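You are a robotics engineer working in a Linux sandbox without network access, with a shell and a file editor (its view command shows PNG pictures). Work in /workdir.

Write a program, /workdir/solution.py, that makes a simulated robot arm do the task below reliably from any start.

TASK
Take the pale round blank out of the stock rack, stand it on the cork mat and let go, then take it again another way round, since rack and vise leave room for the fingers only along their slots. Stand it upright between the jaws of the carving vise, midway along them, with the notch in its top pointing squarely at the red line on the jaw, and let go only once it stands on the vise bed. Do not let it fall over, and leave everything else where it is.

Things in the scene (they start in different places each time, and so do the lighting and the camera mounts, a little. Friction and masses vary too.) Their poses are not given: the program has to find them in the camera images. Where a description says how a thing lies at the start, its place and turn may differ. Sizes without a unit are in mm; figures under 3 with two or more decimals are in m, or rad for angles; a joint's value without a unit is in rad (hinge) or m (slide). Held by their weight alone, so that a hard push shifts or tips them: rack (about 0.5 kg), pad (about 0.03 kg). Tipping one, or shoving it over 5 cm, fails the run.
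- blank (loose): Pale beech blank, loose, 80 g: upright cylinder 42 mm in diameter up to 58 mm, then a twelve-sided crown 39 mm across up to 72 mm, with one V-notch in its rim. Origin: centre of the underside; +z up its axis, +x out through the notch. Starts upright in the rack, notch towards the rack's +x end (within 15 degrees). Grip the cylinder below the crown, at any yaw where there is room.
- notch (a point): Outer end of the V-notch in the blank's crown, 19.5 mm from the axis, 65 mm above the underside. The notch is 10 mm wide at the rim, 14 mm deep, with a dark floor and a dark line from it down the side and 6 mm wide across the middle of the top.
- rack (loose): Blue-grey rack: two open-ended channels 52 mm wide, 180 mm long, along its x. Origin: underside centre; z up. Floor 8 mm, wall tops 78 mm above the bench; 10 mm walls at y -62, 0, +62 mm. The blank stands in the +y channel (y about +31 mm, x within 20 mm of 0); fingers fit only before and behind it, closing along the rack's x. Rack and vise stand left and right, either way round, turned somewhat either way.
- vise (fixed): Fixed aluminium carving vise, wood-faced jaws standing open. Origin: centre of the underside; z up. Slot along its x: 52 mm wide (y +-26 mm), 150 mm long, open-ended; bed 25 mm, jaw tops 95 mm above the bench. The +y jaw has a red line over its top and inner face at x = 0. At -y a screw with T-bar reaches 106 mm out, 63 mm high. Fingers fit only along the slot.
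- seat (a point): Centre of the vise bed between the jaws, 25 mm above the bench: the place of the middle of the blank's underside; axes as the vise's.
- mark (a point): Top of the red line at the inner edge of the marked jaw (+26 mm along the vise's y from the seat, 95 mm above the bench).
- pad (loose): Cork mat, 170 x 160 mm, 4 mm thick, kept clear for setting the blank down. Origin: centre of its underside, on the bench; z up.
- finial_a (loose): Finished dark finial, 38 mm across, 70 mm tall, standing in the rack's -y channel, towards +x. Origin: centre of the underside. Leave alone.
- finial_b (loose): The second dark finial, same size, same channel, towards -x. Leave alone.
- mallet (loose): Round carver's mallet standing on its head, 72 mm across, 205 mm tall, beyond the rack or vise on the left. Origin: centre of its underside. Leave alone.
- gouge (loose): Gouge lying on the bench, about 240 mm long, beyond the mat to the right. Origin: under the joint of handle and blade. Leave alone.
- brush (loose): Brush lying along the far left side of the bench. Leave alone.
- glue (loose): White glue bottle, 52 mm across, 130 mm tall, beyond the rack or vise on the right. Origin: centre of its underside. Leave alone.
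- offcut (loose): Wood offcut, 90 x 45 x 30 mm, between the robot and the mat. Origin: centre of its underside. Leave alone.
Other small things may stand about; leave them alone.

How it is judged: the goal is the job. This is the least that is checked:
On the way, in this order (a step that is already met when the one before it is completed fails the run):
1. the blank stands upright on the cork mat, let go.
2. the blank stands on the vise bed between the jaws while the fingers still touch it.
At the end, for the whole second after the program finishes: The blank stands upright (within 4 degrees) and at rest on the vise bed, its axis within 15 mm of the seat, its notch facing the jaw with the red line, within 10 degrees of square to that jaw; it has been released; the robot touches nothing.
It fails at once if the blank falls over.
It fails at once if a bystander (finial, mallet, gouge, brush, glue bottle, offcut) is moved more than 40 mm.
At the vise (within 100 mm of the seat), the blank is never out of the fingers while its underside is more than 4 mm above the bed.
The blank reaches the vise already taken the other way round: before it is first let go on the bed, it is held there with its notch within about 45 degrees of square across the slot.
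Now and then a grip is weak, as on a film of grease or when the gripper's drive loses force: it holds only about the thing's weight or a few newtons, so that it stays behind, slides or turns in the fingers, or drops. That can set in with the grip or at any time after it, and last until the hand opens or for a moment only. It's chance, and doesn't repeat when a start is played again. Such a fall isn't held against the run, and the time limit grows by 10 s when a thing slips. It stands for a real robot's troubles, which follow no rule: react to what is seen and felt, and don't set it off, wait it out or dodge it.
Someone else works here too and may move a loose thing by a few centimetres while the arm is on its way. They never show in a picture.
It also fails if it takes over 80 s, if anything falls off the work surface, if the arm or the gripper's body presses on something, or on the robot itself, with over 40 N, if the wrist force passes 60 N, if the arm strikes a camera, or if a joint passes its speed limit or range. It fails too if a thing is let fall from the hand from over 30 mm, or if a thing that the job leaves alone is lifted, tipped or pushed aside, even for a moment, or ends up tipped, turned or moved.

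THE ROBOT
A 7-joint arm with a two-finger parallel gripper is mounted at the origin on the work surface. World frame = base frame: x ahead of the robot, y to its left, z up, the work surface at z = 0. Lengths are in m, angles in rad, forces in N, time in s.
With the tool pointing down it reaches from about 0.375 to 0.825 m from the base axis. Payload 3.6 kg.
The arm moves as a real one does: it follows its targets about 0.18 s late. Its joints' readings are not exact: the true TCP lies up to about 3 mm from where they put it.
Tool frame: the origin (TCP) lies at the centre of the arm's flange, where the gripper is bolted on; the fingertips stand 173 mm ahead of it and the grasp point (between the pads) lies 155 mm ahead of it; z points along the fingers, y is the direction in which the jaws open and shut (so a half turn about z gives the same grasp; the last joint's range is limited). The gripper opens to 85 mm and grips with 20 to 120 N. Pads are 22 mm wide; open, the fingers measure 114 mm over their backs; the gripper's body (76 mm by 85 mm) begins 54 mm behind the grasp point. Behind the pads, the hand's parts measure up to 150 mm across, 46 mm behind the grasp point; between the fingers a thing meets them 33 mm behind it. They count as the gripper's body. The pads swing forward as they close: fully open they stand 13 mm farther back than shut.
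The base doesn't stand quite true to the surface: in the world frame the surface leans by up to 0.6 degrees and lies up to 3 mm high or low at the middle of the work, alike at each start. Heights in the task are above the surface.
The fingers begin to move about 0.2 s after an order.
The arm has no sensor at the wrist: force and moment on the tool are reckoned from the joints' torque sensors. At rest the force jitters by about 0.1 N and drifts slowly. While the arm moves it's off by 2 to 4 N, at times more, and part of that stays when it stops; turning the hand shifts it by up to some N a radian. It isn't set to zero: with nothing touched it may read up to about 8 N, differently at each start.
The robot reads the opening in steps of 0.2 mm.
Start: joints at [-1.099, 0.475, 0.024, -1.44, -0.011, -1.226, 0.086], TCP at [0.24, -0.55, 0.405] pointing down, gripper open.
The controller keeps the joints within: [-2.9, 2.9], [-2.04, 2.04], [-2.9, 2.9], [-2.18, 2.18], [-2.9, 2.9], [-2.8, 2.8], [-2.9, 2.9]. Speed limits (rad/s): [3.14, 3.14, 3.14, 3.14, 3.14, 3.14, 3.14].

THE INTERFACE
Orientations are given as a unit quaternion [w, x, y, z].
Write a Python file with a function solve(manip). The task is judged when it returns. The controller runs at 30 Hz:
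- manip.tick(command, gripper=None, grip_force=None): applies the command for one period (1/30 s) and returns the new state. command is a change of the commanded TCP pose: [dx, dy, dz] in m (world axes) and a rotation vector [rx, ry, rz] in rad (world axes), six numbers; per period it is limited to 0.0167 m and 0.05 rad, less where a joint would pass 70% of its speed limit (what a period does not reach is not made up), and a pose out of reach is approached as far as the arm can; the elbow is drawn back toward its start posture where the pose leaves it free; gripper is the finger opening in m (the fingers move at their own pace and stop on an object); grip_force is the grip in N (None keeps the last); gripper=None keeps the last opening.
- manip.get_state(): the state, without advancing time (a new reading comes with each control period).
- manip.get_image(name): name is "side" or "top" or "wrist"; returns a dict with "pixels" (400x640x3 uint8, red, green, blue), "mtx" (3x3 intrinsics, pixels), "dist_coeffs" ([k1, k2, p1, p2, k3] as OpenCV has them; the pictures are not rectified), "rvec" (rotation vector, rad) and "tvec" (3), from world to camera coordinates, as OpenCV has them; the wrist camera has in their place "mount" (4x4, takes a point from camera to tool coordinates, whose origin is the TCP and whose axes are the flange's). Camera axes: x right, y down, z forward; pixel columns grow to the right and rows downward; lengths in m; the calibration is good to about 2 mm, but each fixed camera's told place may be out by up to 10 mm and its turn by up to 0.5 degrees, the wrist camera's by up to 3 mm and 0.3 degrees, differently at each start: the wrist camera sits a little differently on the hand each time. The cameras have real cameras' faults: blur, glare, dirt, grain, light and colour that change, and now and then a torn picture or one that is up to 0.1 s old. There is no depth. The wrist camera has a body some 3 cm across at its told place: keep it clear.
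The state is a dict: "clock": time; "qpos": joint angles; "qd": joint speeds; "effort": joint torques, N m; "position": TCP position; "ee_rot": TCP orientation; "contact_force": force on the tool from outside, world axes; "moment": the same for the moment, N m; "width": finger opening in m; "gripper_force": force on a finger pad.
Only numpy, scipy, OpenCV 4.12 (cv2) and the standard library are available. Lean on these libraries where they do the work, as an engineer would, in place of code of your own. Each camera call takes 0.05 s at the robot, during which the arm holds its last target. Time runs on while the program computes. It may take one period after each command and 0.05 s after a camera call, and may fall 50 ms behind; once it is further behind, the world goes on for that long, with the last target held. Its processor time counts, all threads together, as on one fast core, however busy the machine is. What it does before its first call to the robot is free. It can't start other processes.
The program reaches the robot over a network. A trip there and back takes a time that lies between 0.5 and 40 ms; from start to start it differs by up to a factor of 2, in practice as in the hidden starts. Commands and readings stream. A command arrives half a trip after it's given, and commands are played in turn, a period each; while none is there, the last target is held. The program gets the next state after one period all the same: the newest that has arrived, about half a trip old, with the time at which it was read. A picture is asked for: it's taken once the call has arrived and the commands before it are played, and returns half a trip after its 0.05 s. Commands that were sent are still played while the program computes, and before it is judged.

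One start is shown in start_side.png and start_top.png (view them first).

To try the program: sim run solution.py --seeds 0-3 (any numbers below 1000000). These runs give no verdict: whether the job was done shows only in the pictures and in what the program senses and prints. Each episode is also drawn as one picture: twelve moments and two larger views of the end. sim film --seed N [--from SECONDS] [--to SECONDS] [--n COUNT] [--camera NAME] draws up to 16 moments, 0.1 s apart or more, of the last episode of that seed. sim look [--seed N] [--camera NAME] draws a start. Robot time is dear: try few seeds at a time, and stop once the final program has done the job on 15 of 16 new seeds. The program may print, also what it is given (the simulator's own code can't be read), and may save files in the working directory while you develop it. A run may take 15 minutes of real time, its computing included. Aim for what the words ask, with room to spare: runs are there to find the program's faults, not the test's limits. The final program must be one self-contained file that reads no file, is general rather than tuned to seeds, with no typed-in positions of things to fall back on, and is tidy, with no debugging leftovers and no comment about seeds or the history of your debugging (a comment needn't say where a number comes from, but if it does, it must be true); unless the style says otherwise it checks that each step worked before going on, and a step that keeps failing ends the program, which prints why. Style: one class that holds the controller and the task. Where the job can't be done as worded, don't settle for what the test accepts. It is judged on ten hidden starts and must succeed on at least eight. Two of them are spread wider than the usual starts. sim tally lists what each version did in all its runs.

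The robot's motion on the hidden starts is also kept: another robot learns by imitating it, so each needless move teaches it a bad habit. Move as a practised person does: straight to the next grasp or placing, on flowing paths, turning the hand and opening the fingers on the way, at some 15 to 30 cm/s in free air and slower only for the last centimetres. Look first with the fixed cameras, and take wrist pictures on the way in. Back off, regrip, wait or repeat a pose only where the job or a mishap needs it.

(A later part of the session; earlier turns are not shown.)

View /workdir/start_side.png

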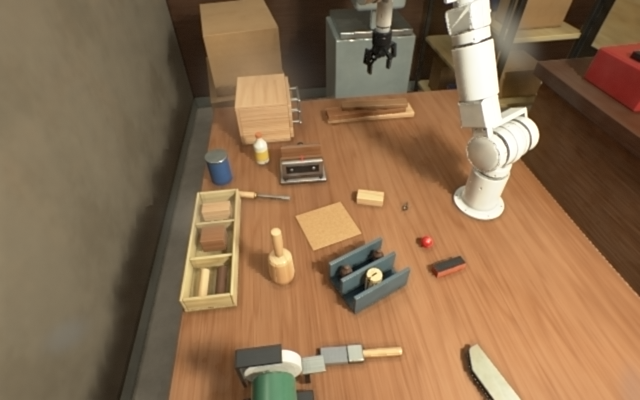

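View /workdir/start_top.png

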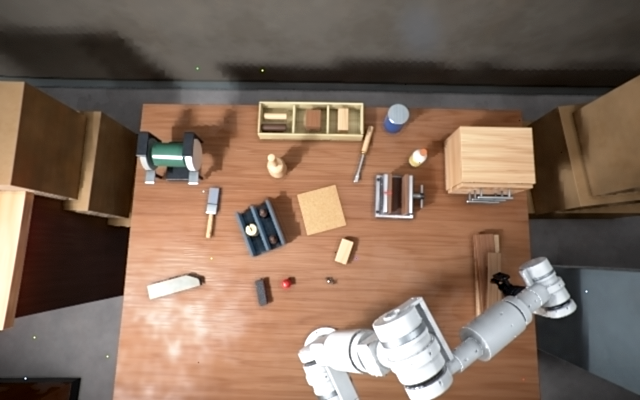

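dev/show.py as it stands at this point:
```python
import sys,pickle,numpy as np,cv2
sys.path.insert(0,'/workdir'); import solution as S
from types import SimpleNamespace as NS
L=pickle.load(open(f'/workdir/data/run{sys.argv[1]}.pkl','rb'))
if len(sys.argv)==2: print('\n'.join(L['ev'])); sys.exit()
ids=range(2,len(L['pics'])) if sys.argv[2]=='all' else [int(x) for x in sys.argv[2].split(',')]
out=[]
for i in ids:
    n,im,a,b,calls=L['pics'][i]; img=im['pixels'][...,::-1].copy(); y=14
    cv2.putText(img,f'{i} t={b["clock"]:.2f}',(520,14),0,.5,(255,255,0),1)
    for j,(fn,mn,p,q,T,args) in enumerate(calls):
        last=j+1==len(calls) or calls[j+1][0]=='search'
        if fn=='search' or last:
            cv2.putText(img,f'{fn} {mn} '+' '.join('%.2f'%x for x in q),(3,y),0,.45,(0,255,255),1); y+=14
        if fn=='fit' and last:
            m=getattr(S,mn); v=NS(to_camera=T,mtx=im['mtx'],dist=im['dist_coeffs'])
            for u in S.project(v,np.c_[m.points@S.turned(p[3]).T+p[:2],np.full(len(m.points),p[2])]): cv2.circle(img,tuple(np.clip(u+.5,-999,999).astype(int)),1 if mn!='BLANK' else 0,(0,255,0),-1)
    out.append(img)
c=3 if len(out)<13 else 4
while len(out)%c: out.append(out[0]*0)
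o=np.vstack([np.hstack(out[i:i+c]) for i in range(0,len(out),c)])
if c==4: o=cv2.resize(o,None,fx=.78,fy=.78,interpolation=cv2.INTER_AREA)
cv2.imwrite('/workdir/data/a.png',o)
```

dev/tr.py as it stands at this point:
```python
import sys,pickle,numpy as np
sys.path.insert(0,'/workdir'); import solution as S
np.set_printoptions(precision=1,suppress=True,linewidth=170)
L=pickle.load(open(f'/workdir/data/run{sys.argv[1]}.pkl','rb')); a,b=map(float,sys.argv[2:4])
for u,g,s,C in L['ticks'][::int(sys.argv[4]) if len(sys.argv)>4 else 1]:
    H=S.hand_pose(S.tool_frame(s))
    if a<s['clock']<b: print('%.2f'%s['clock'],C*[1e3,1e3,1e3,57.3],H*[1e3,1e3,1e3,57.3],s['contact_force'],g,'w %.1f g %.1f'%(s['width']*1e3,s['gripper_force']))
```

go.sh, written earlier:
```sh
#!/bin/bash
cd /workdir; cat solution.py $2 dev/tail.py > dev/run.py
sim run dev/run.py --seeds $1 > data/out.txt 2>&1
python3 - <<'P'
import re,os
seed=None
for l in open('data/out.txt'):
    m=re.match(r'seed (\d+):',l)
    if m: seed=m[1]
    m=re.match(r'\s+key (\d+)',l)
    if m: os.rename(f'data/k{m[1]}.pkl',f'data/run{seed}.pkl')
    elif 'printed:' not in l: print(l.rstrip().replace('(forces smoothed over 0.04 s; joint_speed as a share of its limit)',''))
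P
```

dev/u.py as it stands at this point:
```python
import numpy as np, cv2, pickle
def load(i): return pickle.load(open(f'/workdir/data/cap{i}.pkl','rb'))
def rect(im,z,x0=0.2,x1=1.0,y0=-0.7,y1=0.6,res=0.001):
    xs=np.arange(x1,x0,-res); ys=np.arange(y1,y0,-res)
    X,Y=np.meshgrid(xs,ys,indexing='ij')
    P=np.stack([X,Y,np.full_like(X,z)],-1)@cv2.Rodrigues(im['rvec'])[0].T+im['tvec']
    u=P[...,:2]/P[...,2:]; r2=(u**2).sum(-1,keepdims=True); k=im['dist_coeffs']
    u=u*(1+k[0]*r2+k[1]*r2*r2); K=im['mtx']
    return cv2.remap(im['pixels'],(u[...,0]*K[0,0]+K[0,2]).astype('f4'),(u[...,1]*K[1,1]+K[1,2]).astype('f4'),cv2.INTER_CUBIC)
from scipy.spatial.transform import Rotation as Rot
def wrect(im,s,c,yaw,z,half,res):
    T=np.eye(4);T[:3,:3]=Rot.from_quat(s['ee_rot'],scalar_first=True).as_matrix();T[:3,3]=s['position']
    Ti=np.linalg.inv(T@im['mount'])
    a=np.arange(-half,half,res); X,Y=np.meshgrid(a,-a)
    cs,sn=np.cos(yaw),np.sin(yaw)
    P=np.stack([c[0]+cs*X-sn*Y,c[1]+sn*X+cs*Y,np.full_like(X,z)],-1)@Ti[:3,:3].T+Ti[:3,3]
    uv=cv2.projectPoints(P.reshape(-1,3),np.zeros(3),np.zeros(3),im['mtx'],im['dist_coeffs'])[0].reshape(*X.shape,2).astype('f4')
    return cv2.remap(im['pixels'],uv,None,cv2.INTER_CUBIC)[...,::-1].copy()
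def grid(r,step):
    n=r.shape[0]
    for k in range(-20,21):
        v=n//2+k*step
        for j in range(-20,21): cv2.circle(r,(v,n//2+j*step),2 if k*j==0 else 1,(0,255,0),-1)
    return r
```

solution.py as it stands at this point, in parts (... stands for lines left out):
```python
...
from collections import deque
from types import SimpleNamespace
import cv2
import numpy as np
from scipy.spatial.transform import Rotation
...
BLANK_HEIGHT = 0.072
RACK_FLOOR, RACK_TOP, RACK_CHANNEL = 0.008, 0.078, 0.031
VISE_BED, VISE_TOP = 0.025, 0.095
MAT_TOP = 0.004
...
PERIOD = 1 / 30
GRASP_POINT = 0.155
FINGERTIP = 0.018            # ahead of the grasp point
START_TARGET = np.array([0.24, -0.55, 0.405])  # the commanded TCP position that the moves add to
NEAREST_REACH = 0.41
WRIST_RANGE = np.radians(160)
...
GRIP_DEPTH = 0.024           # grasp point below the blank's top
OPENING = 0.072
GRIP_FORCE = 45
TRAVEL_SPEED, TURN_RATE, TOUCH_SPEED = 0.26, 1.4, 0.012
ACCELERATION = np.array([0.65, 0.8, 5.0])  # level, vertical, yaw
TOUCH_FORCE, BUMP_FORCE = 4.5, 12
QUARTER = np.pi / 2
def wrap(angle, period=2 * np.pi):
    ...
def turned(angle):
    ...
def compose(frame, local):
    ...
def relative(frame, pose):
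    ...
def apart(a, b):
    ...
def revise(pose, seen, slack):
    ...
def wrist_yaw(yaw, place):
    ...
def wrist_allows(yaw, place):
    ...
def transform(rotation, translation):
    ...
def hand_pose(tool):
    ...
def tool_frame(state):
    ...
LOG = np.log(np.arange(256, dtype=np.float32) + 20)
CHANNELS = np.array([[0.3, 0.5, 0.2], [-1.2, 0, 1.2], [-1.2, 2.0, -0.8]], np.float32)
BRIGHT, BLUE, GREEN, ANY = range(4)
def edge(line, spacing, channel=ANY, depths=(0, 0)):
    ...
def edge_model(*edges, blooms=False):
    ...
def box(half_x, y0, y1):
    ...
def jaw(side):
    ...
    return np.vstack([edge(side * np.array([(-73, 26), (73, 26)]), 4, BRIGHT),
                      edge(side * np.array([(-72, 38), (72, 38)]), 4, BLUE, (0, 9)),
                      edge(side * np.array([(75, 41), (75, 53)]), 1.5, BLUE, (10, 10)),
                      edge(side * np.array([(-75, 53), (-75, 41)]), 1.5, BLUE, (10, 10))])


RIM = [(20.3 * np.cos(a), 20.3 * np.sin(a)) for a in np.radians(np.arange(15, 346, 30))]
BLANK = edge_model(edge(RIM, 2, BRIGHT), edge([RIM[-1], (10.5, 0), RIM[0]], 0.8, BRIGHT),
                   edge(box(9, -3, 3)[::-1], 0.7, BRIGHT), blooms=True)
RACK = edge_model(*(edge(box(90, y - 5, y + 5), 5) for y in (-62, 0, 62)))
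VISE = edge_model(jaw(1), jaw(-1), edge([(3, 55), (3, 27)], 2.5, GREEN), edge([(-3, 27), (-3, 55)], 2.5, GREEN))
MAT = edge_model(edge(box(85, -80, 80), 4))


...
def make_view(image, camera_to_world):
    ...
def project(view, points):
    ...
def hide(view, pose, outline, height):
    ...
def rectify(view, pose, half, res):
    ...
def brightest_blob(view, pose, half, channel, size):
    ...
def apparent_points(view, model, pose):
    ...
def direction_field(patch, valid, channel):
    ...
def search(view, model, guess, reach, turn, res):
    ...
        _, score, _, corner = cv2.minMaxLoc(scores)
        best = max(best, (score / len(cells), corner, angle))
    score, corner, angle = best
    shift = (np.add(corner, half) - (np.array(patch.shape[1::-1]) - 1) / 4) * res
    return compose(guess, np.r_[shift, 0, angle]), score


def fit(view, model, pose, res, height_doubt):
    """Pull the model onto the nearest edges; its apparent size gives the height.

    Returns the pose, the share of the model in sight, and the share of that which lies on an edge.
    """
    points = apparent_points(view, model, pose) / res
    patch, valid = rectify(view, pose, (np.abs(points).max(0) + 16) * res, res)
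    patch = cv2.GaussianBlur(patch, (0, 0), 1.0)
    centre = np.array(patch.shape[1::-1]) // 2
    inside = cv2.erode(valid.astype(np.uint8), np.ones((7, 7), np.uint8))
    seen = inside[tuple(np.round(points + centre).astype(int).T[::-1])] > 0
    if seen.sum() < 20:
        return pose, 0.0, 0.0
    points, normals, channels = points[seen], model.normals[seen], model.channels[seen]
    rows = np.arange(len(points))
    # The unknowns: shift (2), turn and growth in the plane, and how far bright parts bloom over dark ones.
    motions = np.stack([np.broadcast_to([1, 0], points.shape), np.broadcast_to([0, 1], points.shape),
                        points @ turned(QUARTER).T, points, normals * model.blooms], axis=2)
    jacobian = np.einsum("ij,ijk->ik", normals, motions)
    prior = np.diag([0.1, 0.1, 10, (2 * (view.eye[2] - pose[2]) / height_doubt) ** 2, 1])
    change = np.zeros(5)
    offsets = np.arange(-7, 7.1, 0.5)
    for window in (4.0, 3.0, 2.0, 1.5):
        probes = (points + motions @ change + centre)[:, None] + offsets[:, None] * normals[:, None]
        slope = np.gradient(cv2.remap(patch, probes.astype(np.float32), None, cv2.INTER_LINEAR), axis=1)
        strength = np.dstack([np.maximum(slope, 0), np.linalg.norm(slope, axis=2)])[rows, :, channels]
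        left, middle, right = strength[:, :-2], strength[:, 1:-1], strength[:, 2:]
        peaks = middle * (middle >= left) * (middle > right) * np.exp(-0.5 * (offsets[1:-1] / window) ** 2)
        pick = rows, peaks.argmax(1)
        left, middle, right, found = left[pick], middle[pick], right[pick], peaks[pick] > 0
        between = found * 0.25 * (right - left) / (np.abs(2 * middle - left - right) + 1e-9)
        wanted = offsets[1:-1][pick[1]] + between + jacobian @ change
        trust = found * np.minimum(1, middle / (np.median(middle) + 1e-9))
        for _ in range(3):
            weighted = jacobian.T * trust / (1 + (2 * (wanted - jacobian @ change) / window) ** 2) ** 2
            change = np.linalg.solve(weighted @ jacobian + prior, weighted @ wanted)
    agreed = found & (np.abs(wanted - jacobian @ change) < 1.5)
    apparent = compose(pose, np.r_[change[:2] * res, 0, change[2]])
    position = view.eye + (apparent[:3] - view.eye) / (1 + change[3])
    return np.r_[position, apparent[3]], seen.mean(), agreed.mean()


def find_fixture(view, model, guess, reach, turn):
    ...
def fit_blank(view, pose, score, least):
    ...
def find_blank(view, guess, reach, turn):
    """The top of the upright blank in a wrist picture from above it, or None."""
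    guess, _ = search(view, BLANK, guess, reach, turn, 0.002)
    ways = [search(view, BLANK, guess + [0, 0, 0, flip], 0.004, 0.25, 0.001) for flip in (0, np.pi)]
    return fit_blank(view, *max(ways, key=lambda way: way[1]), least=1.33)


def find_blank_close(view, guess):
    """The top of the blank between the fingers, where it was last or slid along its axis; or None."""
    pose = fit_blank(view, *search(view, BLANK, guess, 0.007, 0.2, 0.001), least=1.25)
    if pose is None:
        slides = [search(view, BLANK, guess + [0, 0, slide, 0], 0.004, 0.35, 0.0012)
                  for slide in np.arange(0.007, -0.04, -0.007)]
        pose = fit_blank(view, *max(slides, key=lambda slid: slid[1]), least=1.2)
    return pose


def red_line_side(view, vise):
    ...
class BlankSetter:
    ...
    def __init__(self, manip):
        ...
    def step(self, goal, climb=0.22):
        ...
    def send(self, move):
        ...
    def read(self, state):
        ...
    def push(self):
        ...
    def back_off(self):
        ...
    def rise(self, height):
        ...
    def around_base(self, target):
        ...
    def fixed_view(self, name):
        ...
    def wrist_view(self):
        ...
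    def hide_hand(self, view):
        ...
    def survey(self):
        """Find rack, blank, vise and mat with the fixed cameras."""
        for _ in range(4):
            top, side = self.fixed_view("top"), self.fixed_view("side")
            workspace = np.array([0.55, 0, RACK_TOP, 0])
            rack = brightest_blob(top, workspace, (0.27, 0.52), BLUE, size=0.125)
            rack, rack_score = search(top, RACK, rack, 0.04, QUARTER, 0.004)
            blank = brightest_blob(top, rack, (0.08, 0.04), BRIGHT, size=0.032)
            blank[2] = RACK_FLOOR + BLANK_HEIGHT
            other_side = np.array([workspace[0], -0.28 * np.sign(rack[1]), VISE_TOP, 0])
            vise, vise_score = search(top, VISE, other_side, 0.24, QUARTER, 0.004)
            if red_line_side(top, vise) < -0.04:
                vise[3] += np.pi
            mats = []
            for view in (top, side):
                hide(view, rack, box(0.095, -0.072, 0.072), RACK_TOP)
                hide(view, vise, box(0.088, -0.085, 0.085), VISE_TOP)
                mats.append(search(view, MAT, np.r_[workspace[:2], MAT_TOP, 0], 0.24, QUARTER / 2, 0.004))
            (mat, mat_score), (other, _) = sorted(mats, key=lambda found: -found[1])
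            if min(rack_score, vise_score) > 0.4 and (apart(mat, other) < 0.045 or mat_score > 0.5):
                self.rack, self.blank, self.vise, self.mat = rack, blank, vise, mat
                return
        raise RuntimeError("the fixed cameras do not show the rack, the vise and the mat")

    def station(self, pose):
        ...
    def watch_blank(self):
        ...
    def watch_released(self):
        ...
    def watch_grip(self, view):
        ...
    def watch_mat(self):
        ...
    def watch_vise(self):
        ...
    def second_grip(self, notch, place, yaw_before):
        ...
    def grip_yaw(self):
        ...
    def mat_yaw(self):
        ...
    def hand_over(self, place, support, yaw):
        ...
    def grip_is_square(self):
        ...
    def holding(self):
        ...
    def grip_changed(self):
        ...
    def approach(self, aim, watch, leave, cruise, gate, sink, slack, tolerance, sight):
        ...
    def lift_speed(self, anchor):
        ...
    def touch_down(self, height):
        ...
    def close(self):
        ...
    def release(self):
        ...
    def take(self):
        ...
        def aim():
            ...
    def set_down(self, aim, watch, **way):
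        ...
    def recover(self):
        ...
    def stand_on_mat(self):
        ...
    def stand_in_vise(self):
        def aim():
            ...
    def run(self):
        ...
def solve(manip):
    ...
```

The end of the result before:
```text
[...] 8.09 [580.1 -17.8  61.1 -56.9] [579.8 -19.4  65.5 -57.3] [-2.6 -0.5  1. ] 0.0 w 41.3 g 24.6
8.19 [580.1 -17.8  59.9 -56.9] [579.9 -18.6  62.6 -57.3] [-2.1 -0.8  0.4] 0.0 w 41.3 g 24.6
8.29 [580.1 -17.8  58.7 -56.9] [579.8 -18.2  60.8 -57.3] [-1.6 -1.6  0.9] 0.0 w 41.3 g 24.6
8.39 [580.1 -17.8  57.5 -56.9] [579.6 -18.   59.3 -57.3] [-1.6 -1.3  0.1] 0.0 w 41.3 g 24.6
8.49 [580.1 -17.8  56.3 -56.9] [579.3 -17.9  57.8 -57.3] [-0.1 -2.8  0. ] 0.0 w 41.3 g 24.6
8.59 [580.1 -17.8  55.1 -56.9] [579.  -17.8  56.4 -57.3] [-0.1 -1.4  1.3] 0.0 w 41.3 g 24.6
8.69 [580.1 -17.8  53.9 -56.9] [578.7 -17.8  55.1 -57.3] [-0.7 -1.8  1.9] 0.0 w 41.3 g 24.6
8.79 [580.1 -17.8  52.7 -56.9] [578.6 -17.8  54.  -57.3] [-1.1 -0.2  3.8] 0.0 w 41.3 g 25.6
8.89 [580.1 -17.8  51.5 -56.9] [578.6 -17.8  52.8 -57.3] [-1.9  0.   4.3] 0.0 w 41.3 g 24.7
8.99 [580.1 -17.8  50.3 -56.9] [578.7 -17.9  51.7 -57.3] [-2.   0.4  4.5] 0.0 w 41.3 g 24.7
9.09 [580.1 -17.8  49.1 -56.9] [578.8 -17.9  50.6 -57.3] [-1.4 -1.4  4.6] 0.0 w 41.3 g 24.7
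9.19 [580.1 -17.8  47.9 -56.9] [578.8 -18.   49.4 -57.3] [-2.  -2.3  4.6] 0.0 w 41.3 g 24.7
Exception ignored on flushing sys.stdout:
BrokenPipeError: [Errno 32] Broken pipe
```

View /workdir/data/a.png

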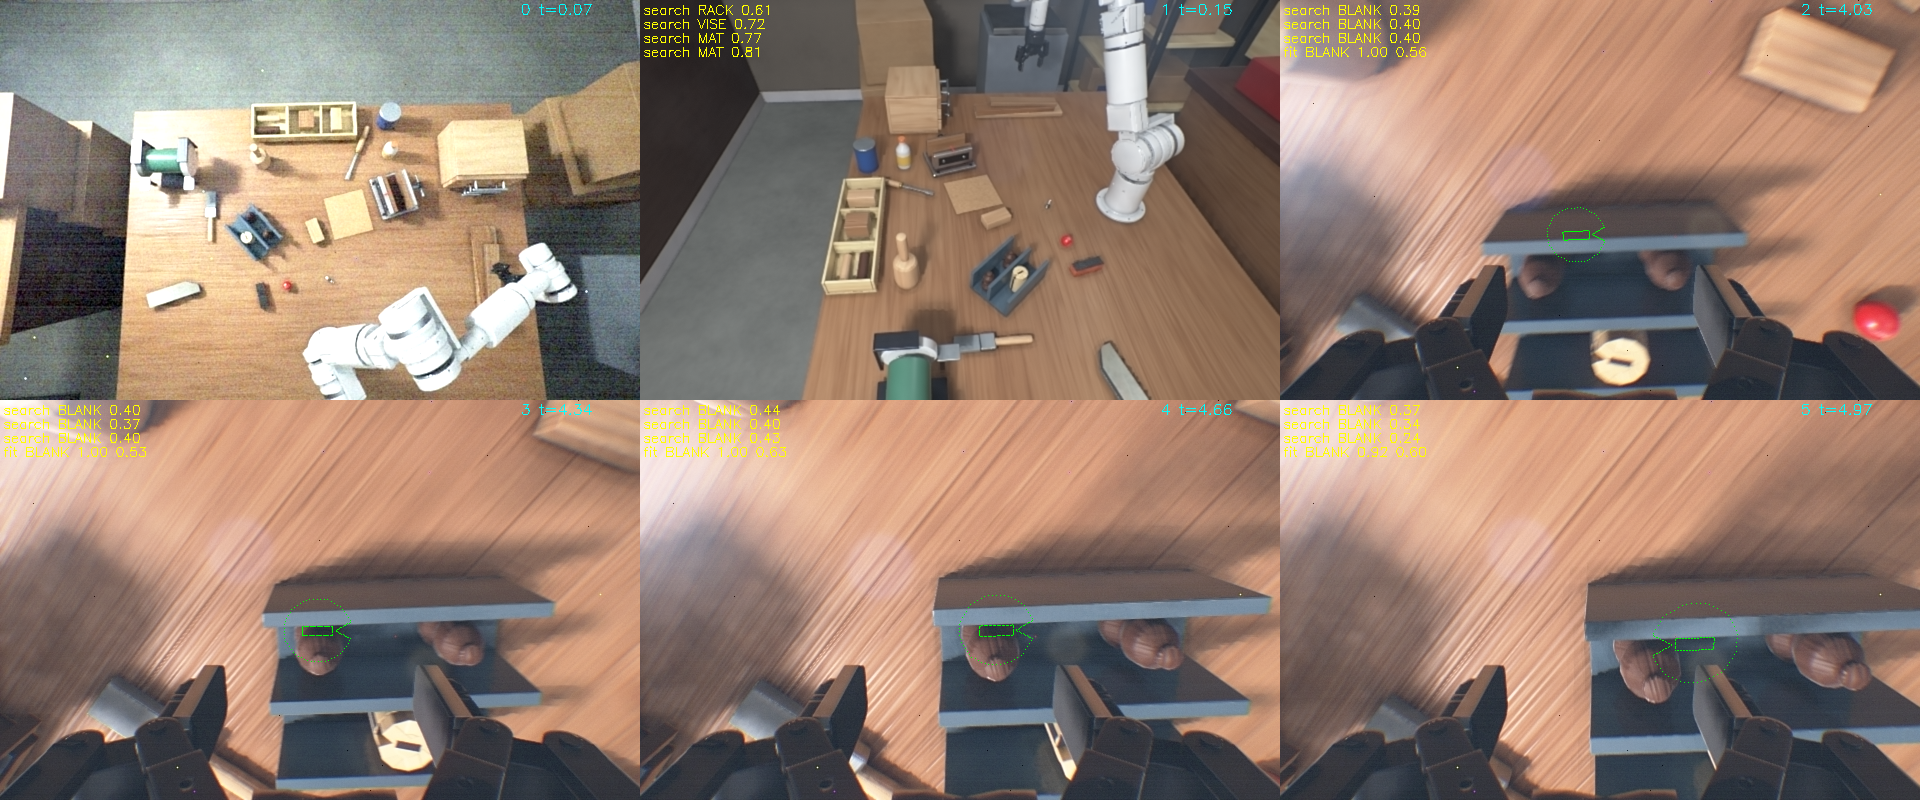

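```bash
cd /workdir; python3 - <<'E'
s=open('solution.py').read()
def rep(a,b):
    global s
    assert s.count(a)==1,(s.count(a),a); s=s.replace(a,b)
rep('''            blank = brightest_blob(top, rack, (0.08, 0.04), BRIGHT, size=0.032)
            blank[2] = RACK_FLOOR + BLANK_HEIGHT
''','''            channels = [compose(rack, [0, y, RACK_FLOOR + BLANK_HEIGHT - RACK_TOP, 0]) for y in (RACK_CHANNEL, -RACK_CHANNEL)]
            blank, blank_score = best_of(search(top, DISC, channel, (0.072, 0.008), 0, 0.003) for channel in channels)
''')
rep("min(rack_score, vise_score) > 0.4","min(rack_score, vise_score, blank_score) > 0.4")
rep("BLANK = edge_model(","DISC = edge_model(edge(RIM, 2, BRIGHT))\nBLANK = edge_model(")
rep("def fit(view","def best_of(matches):\n    return max(matches, key=lambda match: match[1])\n\n\ndef fit(view")
rep("*max(ways, key=lambda way: way[1])","*best_of(ways)"); rep("*max(slides, key=lambda slid: slid[1])","*best_of(slides)")
open('solution.py','w').write(s)
E
cat > dev/t4.py <<'E'
import sys,pickle,numpy as np,glob,time
sys.path.insert(0,'/workdir'); import solution as S
Q=[]
def w(*a,fn=S.search,**k): r=fn(*a,**k); Q.append(r[1]); return r
S.search=w
class M:
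    def __init__(s,d): s.d=d; s.i=0
    def get_state(s): return s.d['state']
    def get_image(s,n): s.i+=1; return [im for k,im in s.d['imgs'] if k==n][((s.i-1)//2+int(sys.argv[3]))%2]
for i in range(int(sys.argv[1]),int(sys.argv[2])):
    m=M(pickle.load(open(f'data/cap{i}.pkl','rb'))); b=S.BlankSetter(m); Q.clear(); t=time.process_time()
    try: b.survey()
    except RuntimeError as e: print(i,e,np.round(Q,2)); continue
    f=lambda p:'%4.0f %4.0f %4.0f'%(p[0]*1e3,p[1]*1e3,p[3]*57.3)
    print(i,'rack',f(b.rack),'blank',f(S.relative(b.rack,b.blank))[:9],'vise',f(b.vise),'mat',f(b.mat),np.round(Q,2),m.i,'%.2f'%(time.process_time()-t))
E
python3 dev/t4.py 0 24 0
cat > dev/drop.py <<'E'

# fault injection: the fingers open a little for a while, at a time after the n-th grip
import os
_FAULTS = [(1, 1.3), (2, 0.9), (1, 2.0), (2, 1.9)]
_orig_send = BlankSetter.send
_st = {'n': 0, 't': None, 'was': False}
def _send(self, move):
    if 'f' not in _st: _st['f'] = _FAULTS[int(abs(self.rack[0]) * 1e5) % len(_FAULTS)]; print('fault', _st['f'])
    now = self.state['clock']; h = self.held is not None
    if h and not _st['was']:
        _st['n'] += 1
        if _st['n'] == _st['f'][0]: _st['t'] = now + _st['f'][1]
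    _st['was'] = h; keep = self.opening
    if _st['t'] and 0 <= now - _st['t'] < 0.2 and h: self.opening = 0.046
    _orig_send(self, move); self.opening = keep
BlankSetter.send = _send
def _recover(self):
    self.release(); self.rise(0.28)
    for k in range(4):
        for i in range(15): self.step(self.command)
        self.wrist_view(); self.fixed_view('top')
    raise RuntimeError('dropped')
BlankSetter.recover = _recover
E
dev/go.sh 10-15 dev/drop.py > data/o.txt; cat data/o.txt
```

```text
0 rack  613 -308    0 blank   24   31 vise  474  260  -26 mat  490    8    5 [ 0.63  0.88 -0.    0.88  0.64  0.64] 2 0.40
1 rack  538  340  -15 blank  -18   31 vise  550 -292   26 mat  670   84   18 [0.62 0.85 0.24 0.88 0.63 0.68] 2 0.31
2 rack  472  160   -5 blank   51   34 vise  570 -308   13 mat  502  -68    0 [0.68 0.77 0.16 0.76 0.66 0.54] 2 0.30
3 rack  386  254  -20 blank  -18   31 vise  554 -292    6 mat  606   12   14 [0.78 0.84 0.16 0.81 0.73 0.78] 2 0.31
4 rack  551 -340   -5 blank    6   28 vise  538  308  -26 mat  598  -20    0 [0.63 0.89 0.12 0.92 0.6  0.61] 2 0.31
5 rack  605  215  -10 blank   21   34 vise  482 -324  -13 mat  630   16    5 [0.62 0.92 0.09 0.77 0.81 0.61] 2 0.31
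6 rack  566  262   35 blank   -3   31 vise  454 -324  -26 mat  634 -108   14 [0.68 0.83 0.2  0.78 0.4  0.46] 2 0.30
7 rack  480 -367  -40 blank  -15   28 vise  506  320  -13 mat  690   68    5 [0.65 0.9  0.17 0.85 0.67 0.71] 2 0.30
8 rack  511 -238   -5 blank    6   31 vise  386  308   19 mat  482   16  -18 [ 0.62  0.83 -0.    0.85  0.77  0.75] 2 0.30
9 rack  457  278   40 blank    6   34 vise  594 -268   13 mat  522  -68   14 [0.61 0.85 0.15 0.72 0.77 0.81] 2 0.30
10 rack  433 -183   45 blank   18   31 vise  610  296  -19 mat  610   48    0 [0.62 0.88 0.1  0.86 0.82 0.71] 2 0.30
11 rack  449 -156  -35 blank    9   31 vise  350  312  -26 mat  542   52   -5 [0.69 0.91 0.06 0.84 0.59 0.72] 2 0.30
12 rack  426  199   -5 blank   21   28 vise  582 -232  -19 mat  690  136  -14 [0.64 0.91 0.15 0.78 0.76 0.77] 2 0.30
13 rack  484 -277  -35 blank    3   31 vise  562  356   19 mat  562   88   -5 [0.6  0.82 0.06 0.61 0.68 0.84] 2 0.30
14 rack  383 -305  -55 blank   18   31 vise  614  276   19 mat  542  -48  -14 [0.66 0.92 0.1  0.77 0.77 0.81] 2 0.30
15 rack  511 -285    5 blank   30   31 vise  494  344  -26 mat  586   60    9 [0.64 0.92 0.11 0.89 0.65 0.68] 2 0.30
16 rack  496  274   40 blank   24   28 vise  546 -352   -6 mat  638  -44  -14 [0.58 0.91 0.31 0.77 0.5  0.59] 2 0.30
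17 rack  464 -140   10 blank  -21   28 vise  526  220   -6 mat  674    4   14 [0.65 0.84 0.23 0.88 0.78 0.69] 2 0.30
18 rack  406  305    5 blank    0   31 vise  494 -248  -26 mat  662   68   14 [0.63 0.74 0.1  0.8  0.39 0.44] 2 0.29
19 rack  507  211  -30 blank    3   28 vise  534 -192   13 mat  594  -20   -9 [0.74 0.86 0.11 0.87 0.4  0.45] 2 0.30
20 rack  484 -356  -30 blank    9   28 vise  386  188   -6 mat  606  -24  -14 [0.68 0.87 0.06 0.89 0.65 0.72] 2 0.30
21 rack  534 -234   -5 blank   15   28 vise  414  132  -26 mat  622    8   -9 [0.63 0.89 0.02 0.9  0.7  0.59] 2 0.30
22 rack  559  235   10 blank   18   31 vise  522 -280   13 mat  582  -24   -9 [0.76 0.79 0.24 0.84 0.65 0.65] 2 0.31
23 rack  468 -238    0 blank   -3   31 vise  490  336  -26 mat  562   64   14 [0.62 0.89 0.06 0.87 0.78 0.75] 2 0.30
seed 10: ran (11.48 s, 0.46 s of it while the program computed)
  peaks : {'wrist_N': 8.13, 'joint_speed': 0.17}
    fault (1, 1.3)
    Stopped: dropped
    END not seen TypeError("'NoneType' object is not subscriptable")
    WEAK 5.60..5.83
    pics 15 takes 1
seed 11: ran (12.03 s, 0.39 s of it while the program computed)
  peaks : {'wrist_N': 11.36, 'joint_speed': 0.37}
    fault (1, 1.3)
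    Stopped: dropped
    END not seen TypeError("'NoneType' object is not subscriptable")
    WEAK 5.90..6.03
    pics 16 takes 1
seed 12: ran (12.99 s, 0.46 s of it while the program computed)
  peaks : {'wrist_N': 6.29, 'joint_speed': 0.4}
    fault (1, 1.3)
    Stopped: dropped
    END not seen TypeError("'NoneType' object is not subscriptable")
    WEAK 7.11..7.36
    pics 15 takes 1
seed 13: stopped at 6.80 s: the force at the wrist passed 60 N (6.8 s, 0.47 s of it while the program computed)
  peaks : {'wrist_N': 60.94, 'joint_speed': 0.39}; upsets: ['pad was moved 32 mm at 5.4 s']
    fault (1, 2.0)
seed 14: ran (9.62 s, 0.4 s of it while the program computed)
  peaks : {'wrist_N': 14.43, 'joint_speed': 0.57}
    fault (1, 2.0)
    Stopped: dropped
    END not seen TypeError("'NoneType' object is not subscriptable")
    WEAK 3.95..4.15
    pics 14 takes 1
seed 15: ran (18.75 s, 0.53 s of it while the program computed)
  peaks : {'wrist_N': 12.95, 'joint_speed': 0.39}
    fault (2, 1.9)
    Stopped: dropped
    END not seen TypeError("unsupported operand type(s) for -: 'NoneType' and 'float'")
    WEAK 4.43..13.00
    pics 23 takes 2
seed 10 drawn, picture: /workdir/pics/film_58_10.png
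seed 11 drawn, picture: /workdir/pics/film_58_11.png
seed 12 drawn, picture: /workdir/pics/film_58_12.png
seed 13 drawn, picture: /workdir/pics/film_58_13.png
seed 14 drawn, picture: /workdir/pics/film_58_14.png
seed 15 drawn, picture: /workdir/pics/film_58_15.png
6 run
```

```bash
cd /workdir; mkdir -p data/drops; for s in 10 11 12 14 15; do cp data/run$s.pkl data/drops/; done; python3 - <<'E'
import pickle,cv2,numpy as np
rows=[]
for s in (10,11,12,14,15):
    L=pickle.load(open(f'data/run{s}.pkl','rb')); P=L['pics']
    w=[p for p in P if p[0]=='wrist'][-5:]; t=[p for p in P if p[0]=='top']
    rows.append(np.hstack([w[0][1]['pixels'],w[3][1]['pixels'],cv2.resize(t[-1][1]['pixels'][100:300,170:490],None,fx=2,fy=2)])[...,::-1])
cv2.imwrite('data/a.png',np.vstack(rows))
E
python3 dev/show.py 14; python3 dev/tr.py 14 3.3 4.6 2;  python3 dev/show.py 15; python3 dev/tr.py 15 4.0 8.2 4
```

View /workdir/data/a.png

```bash
cd /workdir; sim film --seed 13 --from 5.7 --to 6.8 --n 12 --camera wrist
```

```text
  0.49 < survey None pic1 326ms hand [244.2 -548.6 249.3 -66.1] blank [418.2 -302.0 80.0 -55.0] held None rack [382.5 -305.1 78.0 -55.0] vise [614.0 276.0 95.0 19.3] mat [542.0 -48.0 4.0 -13.5]
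  0.49 > take
  1.74 < watch_blank False pic2 34ms hand [382.1 -359.0 199.3 -139.2] blank [418.2 -302.0 80.0 -55.0] held None rack [382.5 -305.1 78.0 -55.0]
  2.06 < watch_blank False pic3 45ms hand [406.7 -322.8 176.6 -144.9] blank [420.9 -306.1 78.5 -41.9] held None rack [387.5 -315.0 77.6 -55.7]
  2.37 < watch_blank True pic4 22ms hand [417.1 -308.9 144.7 -145.4] blank [419.3 -307.9 81.9 -41.9] held None rack [387.5 -315.0 77.6 -55.7]
  2.68 < watch_blank True pic5 22ms hand [419.8 -307.2 113.4 -145.3] blank [419.7 -307.5 79.1 -41.8] held None rack [387.5 -315.0 77.6 -55.7]
  3.08 < approach True hand [419.1 -308.0 74.3 -145.4] w 71.9
  3.55 < close True hand [419.3 -308.2 57.8 -145.4] w 40.8
  3.55 < take True hand [419.3 -308.2 57.8 -145.4] w 40.8
  3.55 > stand_on_mat
  4.15 < approach False hand [417.4 -307.2 108.6 -145.2] w 30.1
  4.15 > recover
  4.75 < release None hand [420.6 -303.8 160.6 -143.6] w 54.5
  5.55 < rise None hand [421.0 -304.8 264.1 -143.7] w 71.9
  8.18 end
3.32 [ 419.3 -307.9   57.7 -145. ] [ 418.9 -307.8   59.1 -145.4] [ 1.   2.1 -0.3] 0.0 w 71.4 g 0.0
3.38 [ 419.3 -307.9   57.7 -145. ] [ 419.1 -307.7   58.2 -145.4] [0.8 1.8 0.6] 0.0 w 62.7 g 0.0
3.45 [ 419.3 -307.9   57.7 -145. ] [ 419.1 -307.8   57.8 -145.4] [0.8 1.8 0.6] 0.0 w 52.9 g 0.0
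3.52 [ 419.3 -307.9   57.7 -145. ] [ 419.1 -307.9   57.6 -145.4] [0.4 2.  3.4] 0.0 w 42.7 g 1.2
3.58 [ 419.3 -307.9   57.7 -145. ] [ 419.3 -308.2   57.8 -145.4] [ 0.9  2.7 16. ] 0.0 w 40.8 g 46.8
3.65 [ 419.3 -307.9   60.  -145. ] [ 419.3 -308.2   57.8 -145.4] [ 0.5  2.7 14.3] 0.0 w 40.8 g 46.8
3.72 [ 419.3 -307.9   63.9 -145. ] [ 419.4 -308.2   57.2 -145.4] [-0.4  0.1 -0.1] 0.0 w 40.8 g 47.2
3.78 [ 419.3 -307.9   70.4 -145. ] [ 419.  -308.1   57.5 -145.4] [ 0.1  0.7 -1.3] 0.0 w 41.7 g 10.7
3.85 [ 419.3 -307.9   81.3 -145. ] [ 417.6 -307.3   60.2 -145.4] [ 0.6  1.7 -2. ] 0.0 w 41.8 g 5.7
3.92 [ 419.3 -307.9   95.7 -145. ] [ 416.  -306.5   66.1 -145.4] [ 0.9  2.9 -2.3] 0.0 w 41.8 g 4.6
3.98 [ 419.3 -307.9  110.4 -145. ] [ 415.9 -306.5   76.1 -145.4] [ 0.8  0.  -0.1] 0.0 w 41.8 g 2.5
4.05 [ 419.3 -307.9  125.1 -145. ] [ 416.5 -306.8   88.3 -145.4] [ 1.1  1.5 -1.9] 0.0 w 39.5 g 3.0
4.12 [ 419.3 -307.9  139.7 -145. ] [ 417.2 -307.1  101.6 -145.3] [ 1.6  1.9 -2. ] 0.0 w 35.4 g 0.0
4.18 [ 420.5 -305.4  151.4 -143.8] [ 417.7 -307.4  115.6 -145.2] [0.8 0.9 0.3] 0.072 w 24.7 g 0.0
4.25 [ 420.9 -304.5  158.9 -143.4] [ 418.  -307.5  129.3 -145. ] [ 0.2  3.1 -0.3] 0.072 w 14.1 g 0.0
4.32 [ 420.9 -304.5  161.8 -143.4] [ 418.1 -307.1  141.1 -144.6] [ 1.4  0.4 -0.2] 0.072 w 3.4 g 0.0
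4.38 [ 420.9 -304.5  161.8 -143.4] [ 418.5 -306.3  149.7 -144.2] [ 0.6  1.7 -1.4] 0.072 w 0.5 g 0.0
4.45 [ 420.9 -304.5  161.8 -143.4] [ 419.1 -305.5  155.  -144. ] [2.3 0.8 1.1] 0.072 w 9.6 g 0.0
4.52 [ 420.9 -304.5  161.8 -143.4] [ 419.3 -305.1  157.8 -143.8] [0.9 2.1 1. ] 0.072 w 19.6 g 0.0
4.58 [ 420.9 -304.5  161.8 -143.4] [ 419.7 -304.6  159.2 -143.7] [0.5 1.3 0.1] 0.072 w 29.5 g 0.0
  0.48 < survey None pic1 291ms hand [244.2 -548.6 249.3 -66.1] blank [538.5 -251.6 80.0 5.0] held None rack [511.3 -285.1 78.0 5.0] vise [494.0 344.0 95.0 -25.7] mat [586.0 60.0 4.0 9.0]
  0.48 > take
  2.20 < watch_blank False pic2 30ms hand [490.8 -298.3 196.2 -85.1] blank [538.5 -251.6 80.0 5.0] held None rack [511.3 -285.1 78.0 5.0]
  2.57 < watch_blank False pic3 45ms hand [522.4 -268.4 171.5 -85.5] blank [541.1 -254.0 84.9 7.1] held None rack [525.3 -286.6 79.8 5.0]
  2.88 < watch_blank True pic4 22ms hand [537.4 -256.6 141.2 -85.4] blank [541.0 -253.7 82.8 6.7] held None rack [525.3 -286.6 79.8 5.0]
  3.20 < watch_blank True pic5 21ms hand [541.1 -253.7 111.6 -85.3] blank [540.7 -254.1 82.7 6.7] held None rack [525.3 -286.6 79.8 5.0]
  3.57 < approach True hand [540.8 -254.4 76.9 -85.3] w 71.9
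  4.03 < close True hand [540.4 -254.1 60.7 -85.4] w 40.8
  4.03 < take True hand [540.4 -254.1 60.7 -85.4] w 40.8
  4.03 > stand_on_mat
  5.78 < watch_mat True pic6 33ms hand [574.7 -16.6 180.6 -55.5] blank [540.7 -254.1 82.7 6.7] held [-0.1 3.3 21.9 91.8] mat [591.3 58.5 4.0 9.1]
  6.10 < watch_mat True pic7 30ms hand [583.7 27.5 160.6 -54.6] blank [540.7 -254.1 82.7 6.7] held [-0.2 3.4 21.7 91.7] mat [591.1 57.9 4.0 9.3]
  6.42 < watch_mat True pic8 29ms hand [587.9 50.9 118.0 -54.4] blank [540.7 -254.1 82.7 6.7] held [-0.1 3.3 21.8 91.8] mat [591.0 57.2 4.0 9.3]
  6.72 < approach True hand [588.4 55.6 81.3 -54.5] w 41.3
  8.08 < touch_down True hand [587.7 56.4 50.8 -54.5] w 40.9
  8.42 < release None hand [587.5 56.3 49.8 -54.5] w 54.1
  8.42 < stand_on_mat None hand [587.5 56.3 49.8 -54.5] w 54.1
  8.42 > take
  9.67 < watch_released True pic9 12ms hand [588.9 54.0 47.4 21.1] blank [590.4 58.4 72.6 37.3] held None
  9.98 < watch_released True pic10 13ms hand [589.1 50.2 47.4 33.4] blank [590.4 58.4 72.6 37.3] held None
 10.15 < approach True hand [589.2 51.0 48.1 35.8] w 71.9
 10.62 < close True hand [587.2 55.8 50.4 36.9] w 40.9
 10.62 < take True hand [587.2 55.8 50.4 36.9] w 40.9
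 10.62 > stand_in_vise
 12.13 < watch_vise False pic11 35ms hand [526.6 239.5 198.2 60.6] blank [590.4 58.4 72.6 37.3] held [0.4 3.0 28.2 0.4] vise [494.0 344.0 91.6 -25.7]
 12.45 < watch_vise False pic12 31ms hand [509.0 292.2 192.4 63.1] blank [590.4 58.4 72.6 37.3] held [0.5 3.0 28.2 0.3] vise [489.8 342.1 91.6 -25.7]
 12.77 < watch_vise True pic13 30ms hand [497.6 328.2 176.9 63.6] blank [590.4 58.4 72.6 37.3] held [0.5 3.0 28.1 0.3] vise [489.3 341.7 91.6 -25.9]
 13.15 < watch_vise False pic14 68ms hand [494.7 339.0 163.3 63.6] blank [590.4 58.4 72.6 37.3] held [0.5 3.0 28.1 0.3] vise [488.9 341.1 91.6 -25.8]
 13.18 < approach False hand [493.4 339.7 158.4 63.6] w 20.3
 13.18 > recover
 13.78 < release None hand [490.6 338.2 151.0 63.5] w 53.2
 14.62 < rise None hand [493.4 338.9 259.1 63.4] w 71.9
 17.27 end
4.10 [ 541.1 -254.    61.2  -85. ] [ 540.7 -254.3   60.5  -85.4] [-0.7  0.2  6. ] 0.0 w 40.8 g 45.9
4.23 [ 541.1 -254.    69.3  -85. ] [ 540.8 -254.3   60.3  -85.4] [-0.9 -0.2  1.7] 0.0 w 40.6 g 46.2
4.37 [ 541.1 -254.    90.9  -85. ] [ 537.4 -252.7   63.3  -85.4] [ 0.  -1.  -1.8] 0.0 w 41.3 g 23.0
4.50 [ 541.1 -254.   120.3  -85. ] [ 538.1 -253.2   82.5  -85.4] [-0.4 -0.8 -1.2] 0.0 w 41.3 g 22.4
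4.63 [ 541.5 -251.3  147.   -83.8] [ 539.8 -254.   109.3  -85.4] [ 0.6 -0.5 -0.2] 0.0 w 41.3 g 22.4
4.77 [ 543.9 -234.5  166.8  -79.5] [ 539.5 -252.9  135.7  -84.4] [ 0.2 -0.3 -1.2] 0.0 w 41.3 g 22.4
4.90 [ 548.3 -203.6  177.6  -75.5] [ 538.  -245.4  157.5  -81.9] [-2.5 -2.4  0.9] 0.0 w 41.3 g 22.4
5.03 [ 553.2 -169.3  180.1  -71.5] [ 549.  -213.8  172.9  -77.4] [ 6.7 -2.5 -0.8] 0.0 w 41.3 g 22.4
5.17 [ 558.1 -135.   180.2  -67.6] [ 555.4 -175.9  178.6  -72.8] [ 2.9 -3.   1.2] 0.0 w 41.3 g 22.4
5.30 [ 562.9 -100.7  180.2  -63.6] [ 559.4 -141.1  180.1  -68.8] [-0.8 -0.1 -0.2] 0.0 w 41.3 g 22.4
5.43 [567.8 -66.3 180.2 -59.6] [ 563.9 -106.8  180.5  -64.8] [-1.2 -0.9  2.3] 0.0 w 41.3 g 22.4
5.57 [572.7 -32.  180.2 -55.8] [568.5 -72.3 180.6 -60.8] [-1.7  1.6 -0.7] 0.0 w 41.3 g 22.4
5.70 [577.4   1.4 179.1 -54.3] [573.  -37.9 180.6 -57.1] [-0.9 -0.3  1.9] 0.0 w 41.3 g 22.4
5.92 [582.3  26.5 162.9 -54.2] [576.6   6.1 179.1 -54.4] [-0.7 -1.8  1.2] 0.0 w 41.3 g 22.4
6.13 [585.8  42.9 138.9 -54.2] [585.7  31.6 155.6 -54.5] [-0.4  0.   0.1] 0.0 w 41.3 g 22.4
6.27 [587.7  51.8 114.9 -54.2] [586.8  44.4 140.4 -54.3] [-0.5  0.3  0.9] 0.0 w 41.3 g 22.4
6.48 [588.4  55.4  90.9 -54.2] [587.8  53.3 108.1 -54.4] [-0.6  1.8 -0.7] 0.0 w 41.3 g 22.4
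6.62 [588.6  56.3  72.2 -54.2] [588.6  55.   93.9 -54.5] [-1.8 -0.3  1.7] 0.0 w 41.3 g 22.4
6.75 [588.7  56.5  64.4 -54.2] [588.4  55.7  77.6 -54.5] [0.5 0.4 0.8] 0.0 w 41.3 g 22.4
6.88 [588.7  56.5  62.8 -54.2] [588.4  55.7  67.8 -54.5] [-0.7 -0.9  2.2] 0.0 w 41.3 g 22.4
7.02 [588.7  56.5  61.2 -54.2] [588.5  56.   63.9 -54.5] [ 0.  -0.9  1.7] 0.0 w 41.3 g 22.4
7.15 [588.7  56.5  59.6 -54.2] [588.4  56.2  61.7 -54.5] [ 0.4 -2.1  0.9] 0.0 w 41.3 g 22.4
7.28 [588.7  56.5  58.  -54.2] [588.3  56.3  59.9 -54.5] [ 0.1 -1.6  0.2] 0.0 w 41.3 g 22.4
7.42 [588.7  56.5  56.4 -54.2] [588.1  56.3  58.1 -54.5] [-1.2 -0.9  0.3] 0.0 w 41.3 g 22.4
7.55 [588.7  56.5  54.8 -54.2] [587.9  56.3  56.5 -54.5] [-1.4  0.5  4.8] 0.0 w 41.3 g 22.7
7.68 [588.7  56.5  53.2 -54.2] [587.9  56.2  55.  -54.5] [-1.3  0.6  4.3] 0.0 w 41.3 g 22.4
7.82 [588.7  56.5  51.6 -54.2] [587.9  56.3  53.3 -54.5] [-0.5  0.3  4.1] 0.0 w 41.3 g 22.4
7.95 [588.7  56.5  50.  -54.2] [587.8  56.4  51.6 -54.5] [-0.6 -0.3  3.4] 0.0 w 41.3 g 22.4
8.08 [588.7  56.5  50.8 -54.2] [587.7  56.4  50.8 -54.5] [-2.2  1.1 13.8] 0.0 w 40.9 g 44.6
```

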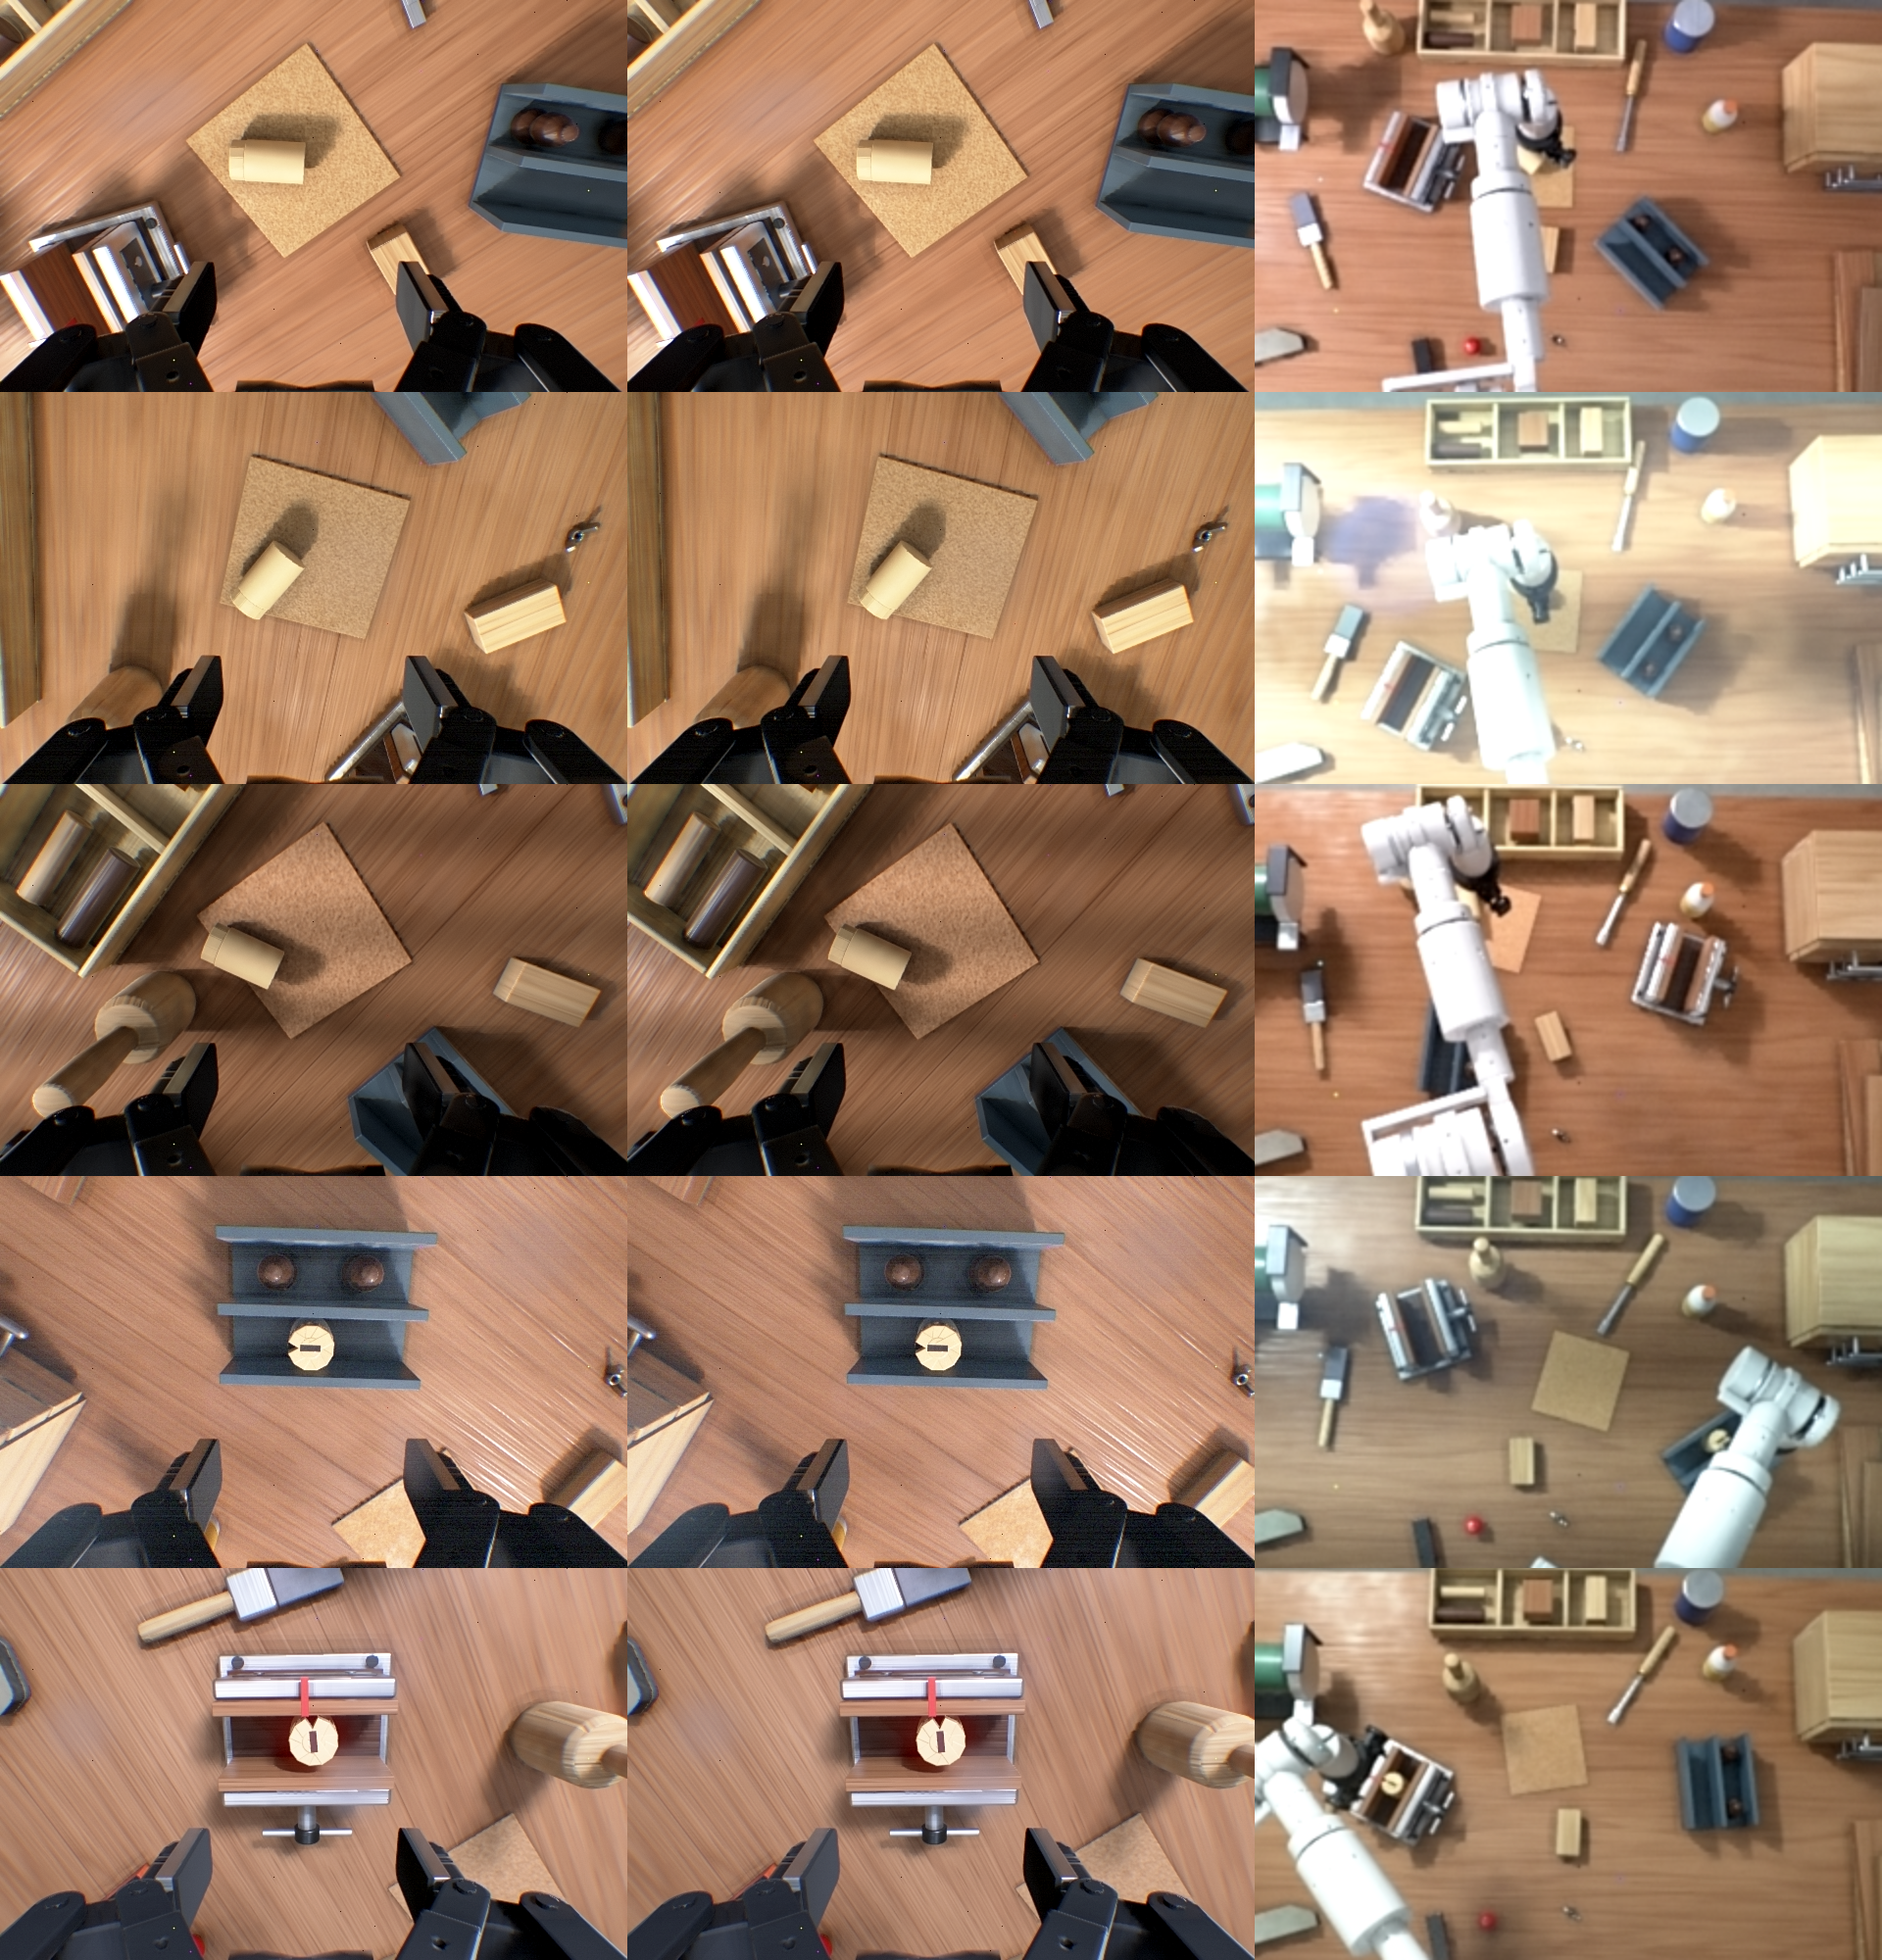

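```text
picture: /workdir/pics/part_0_13.png
```

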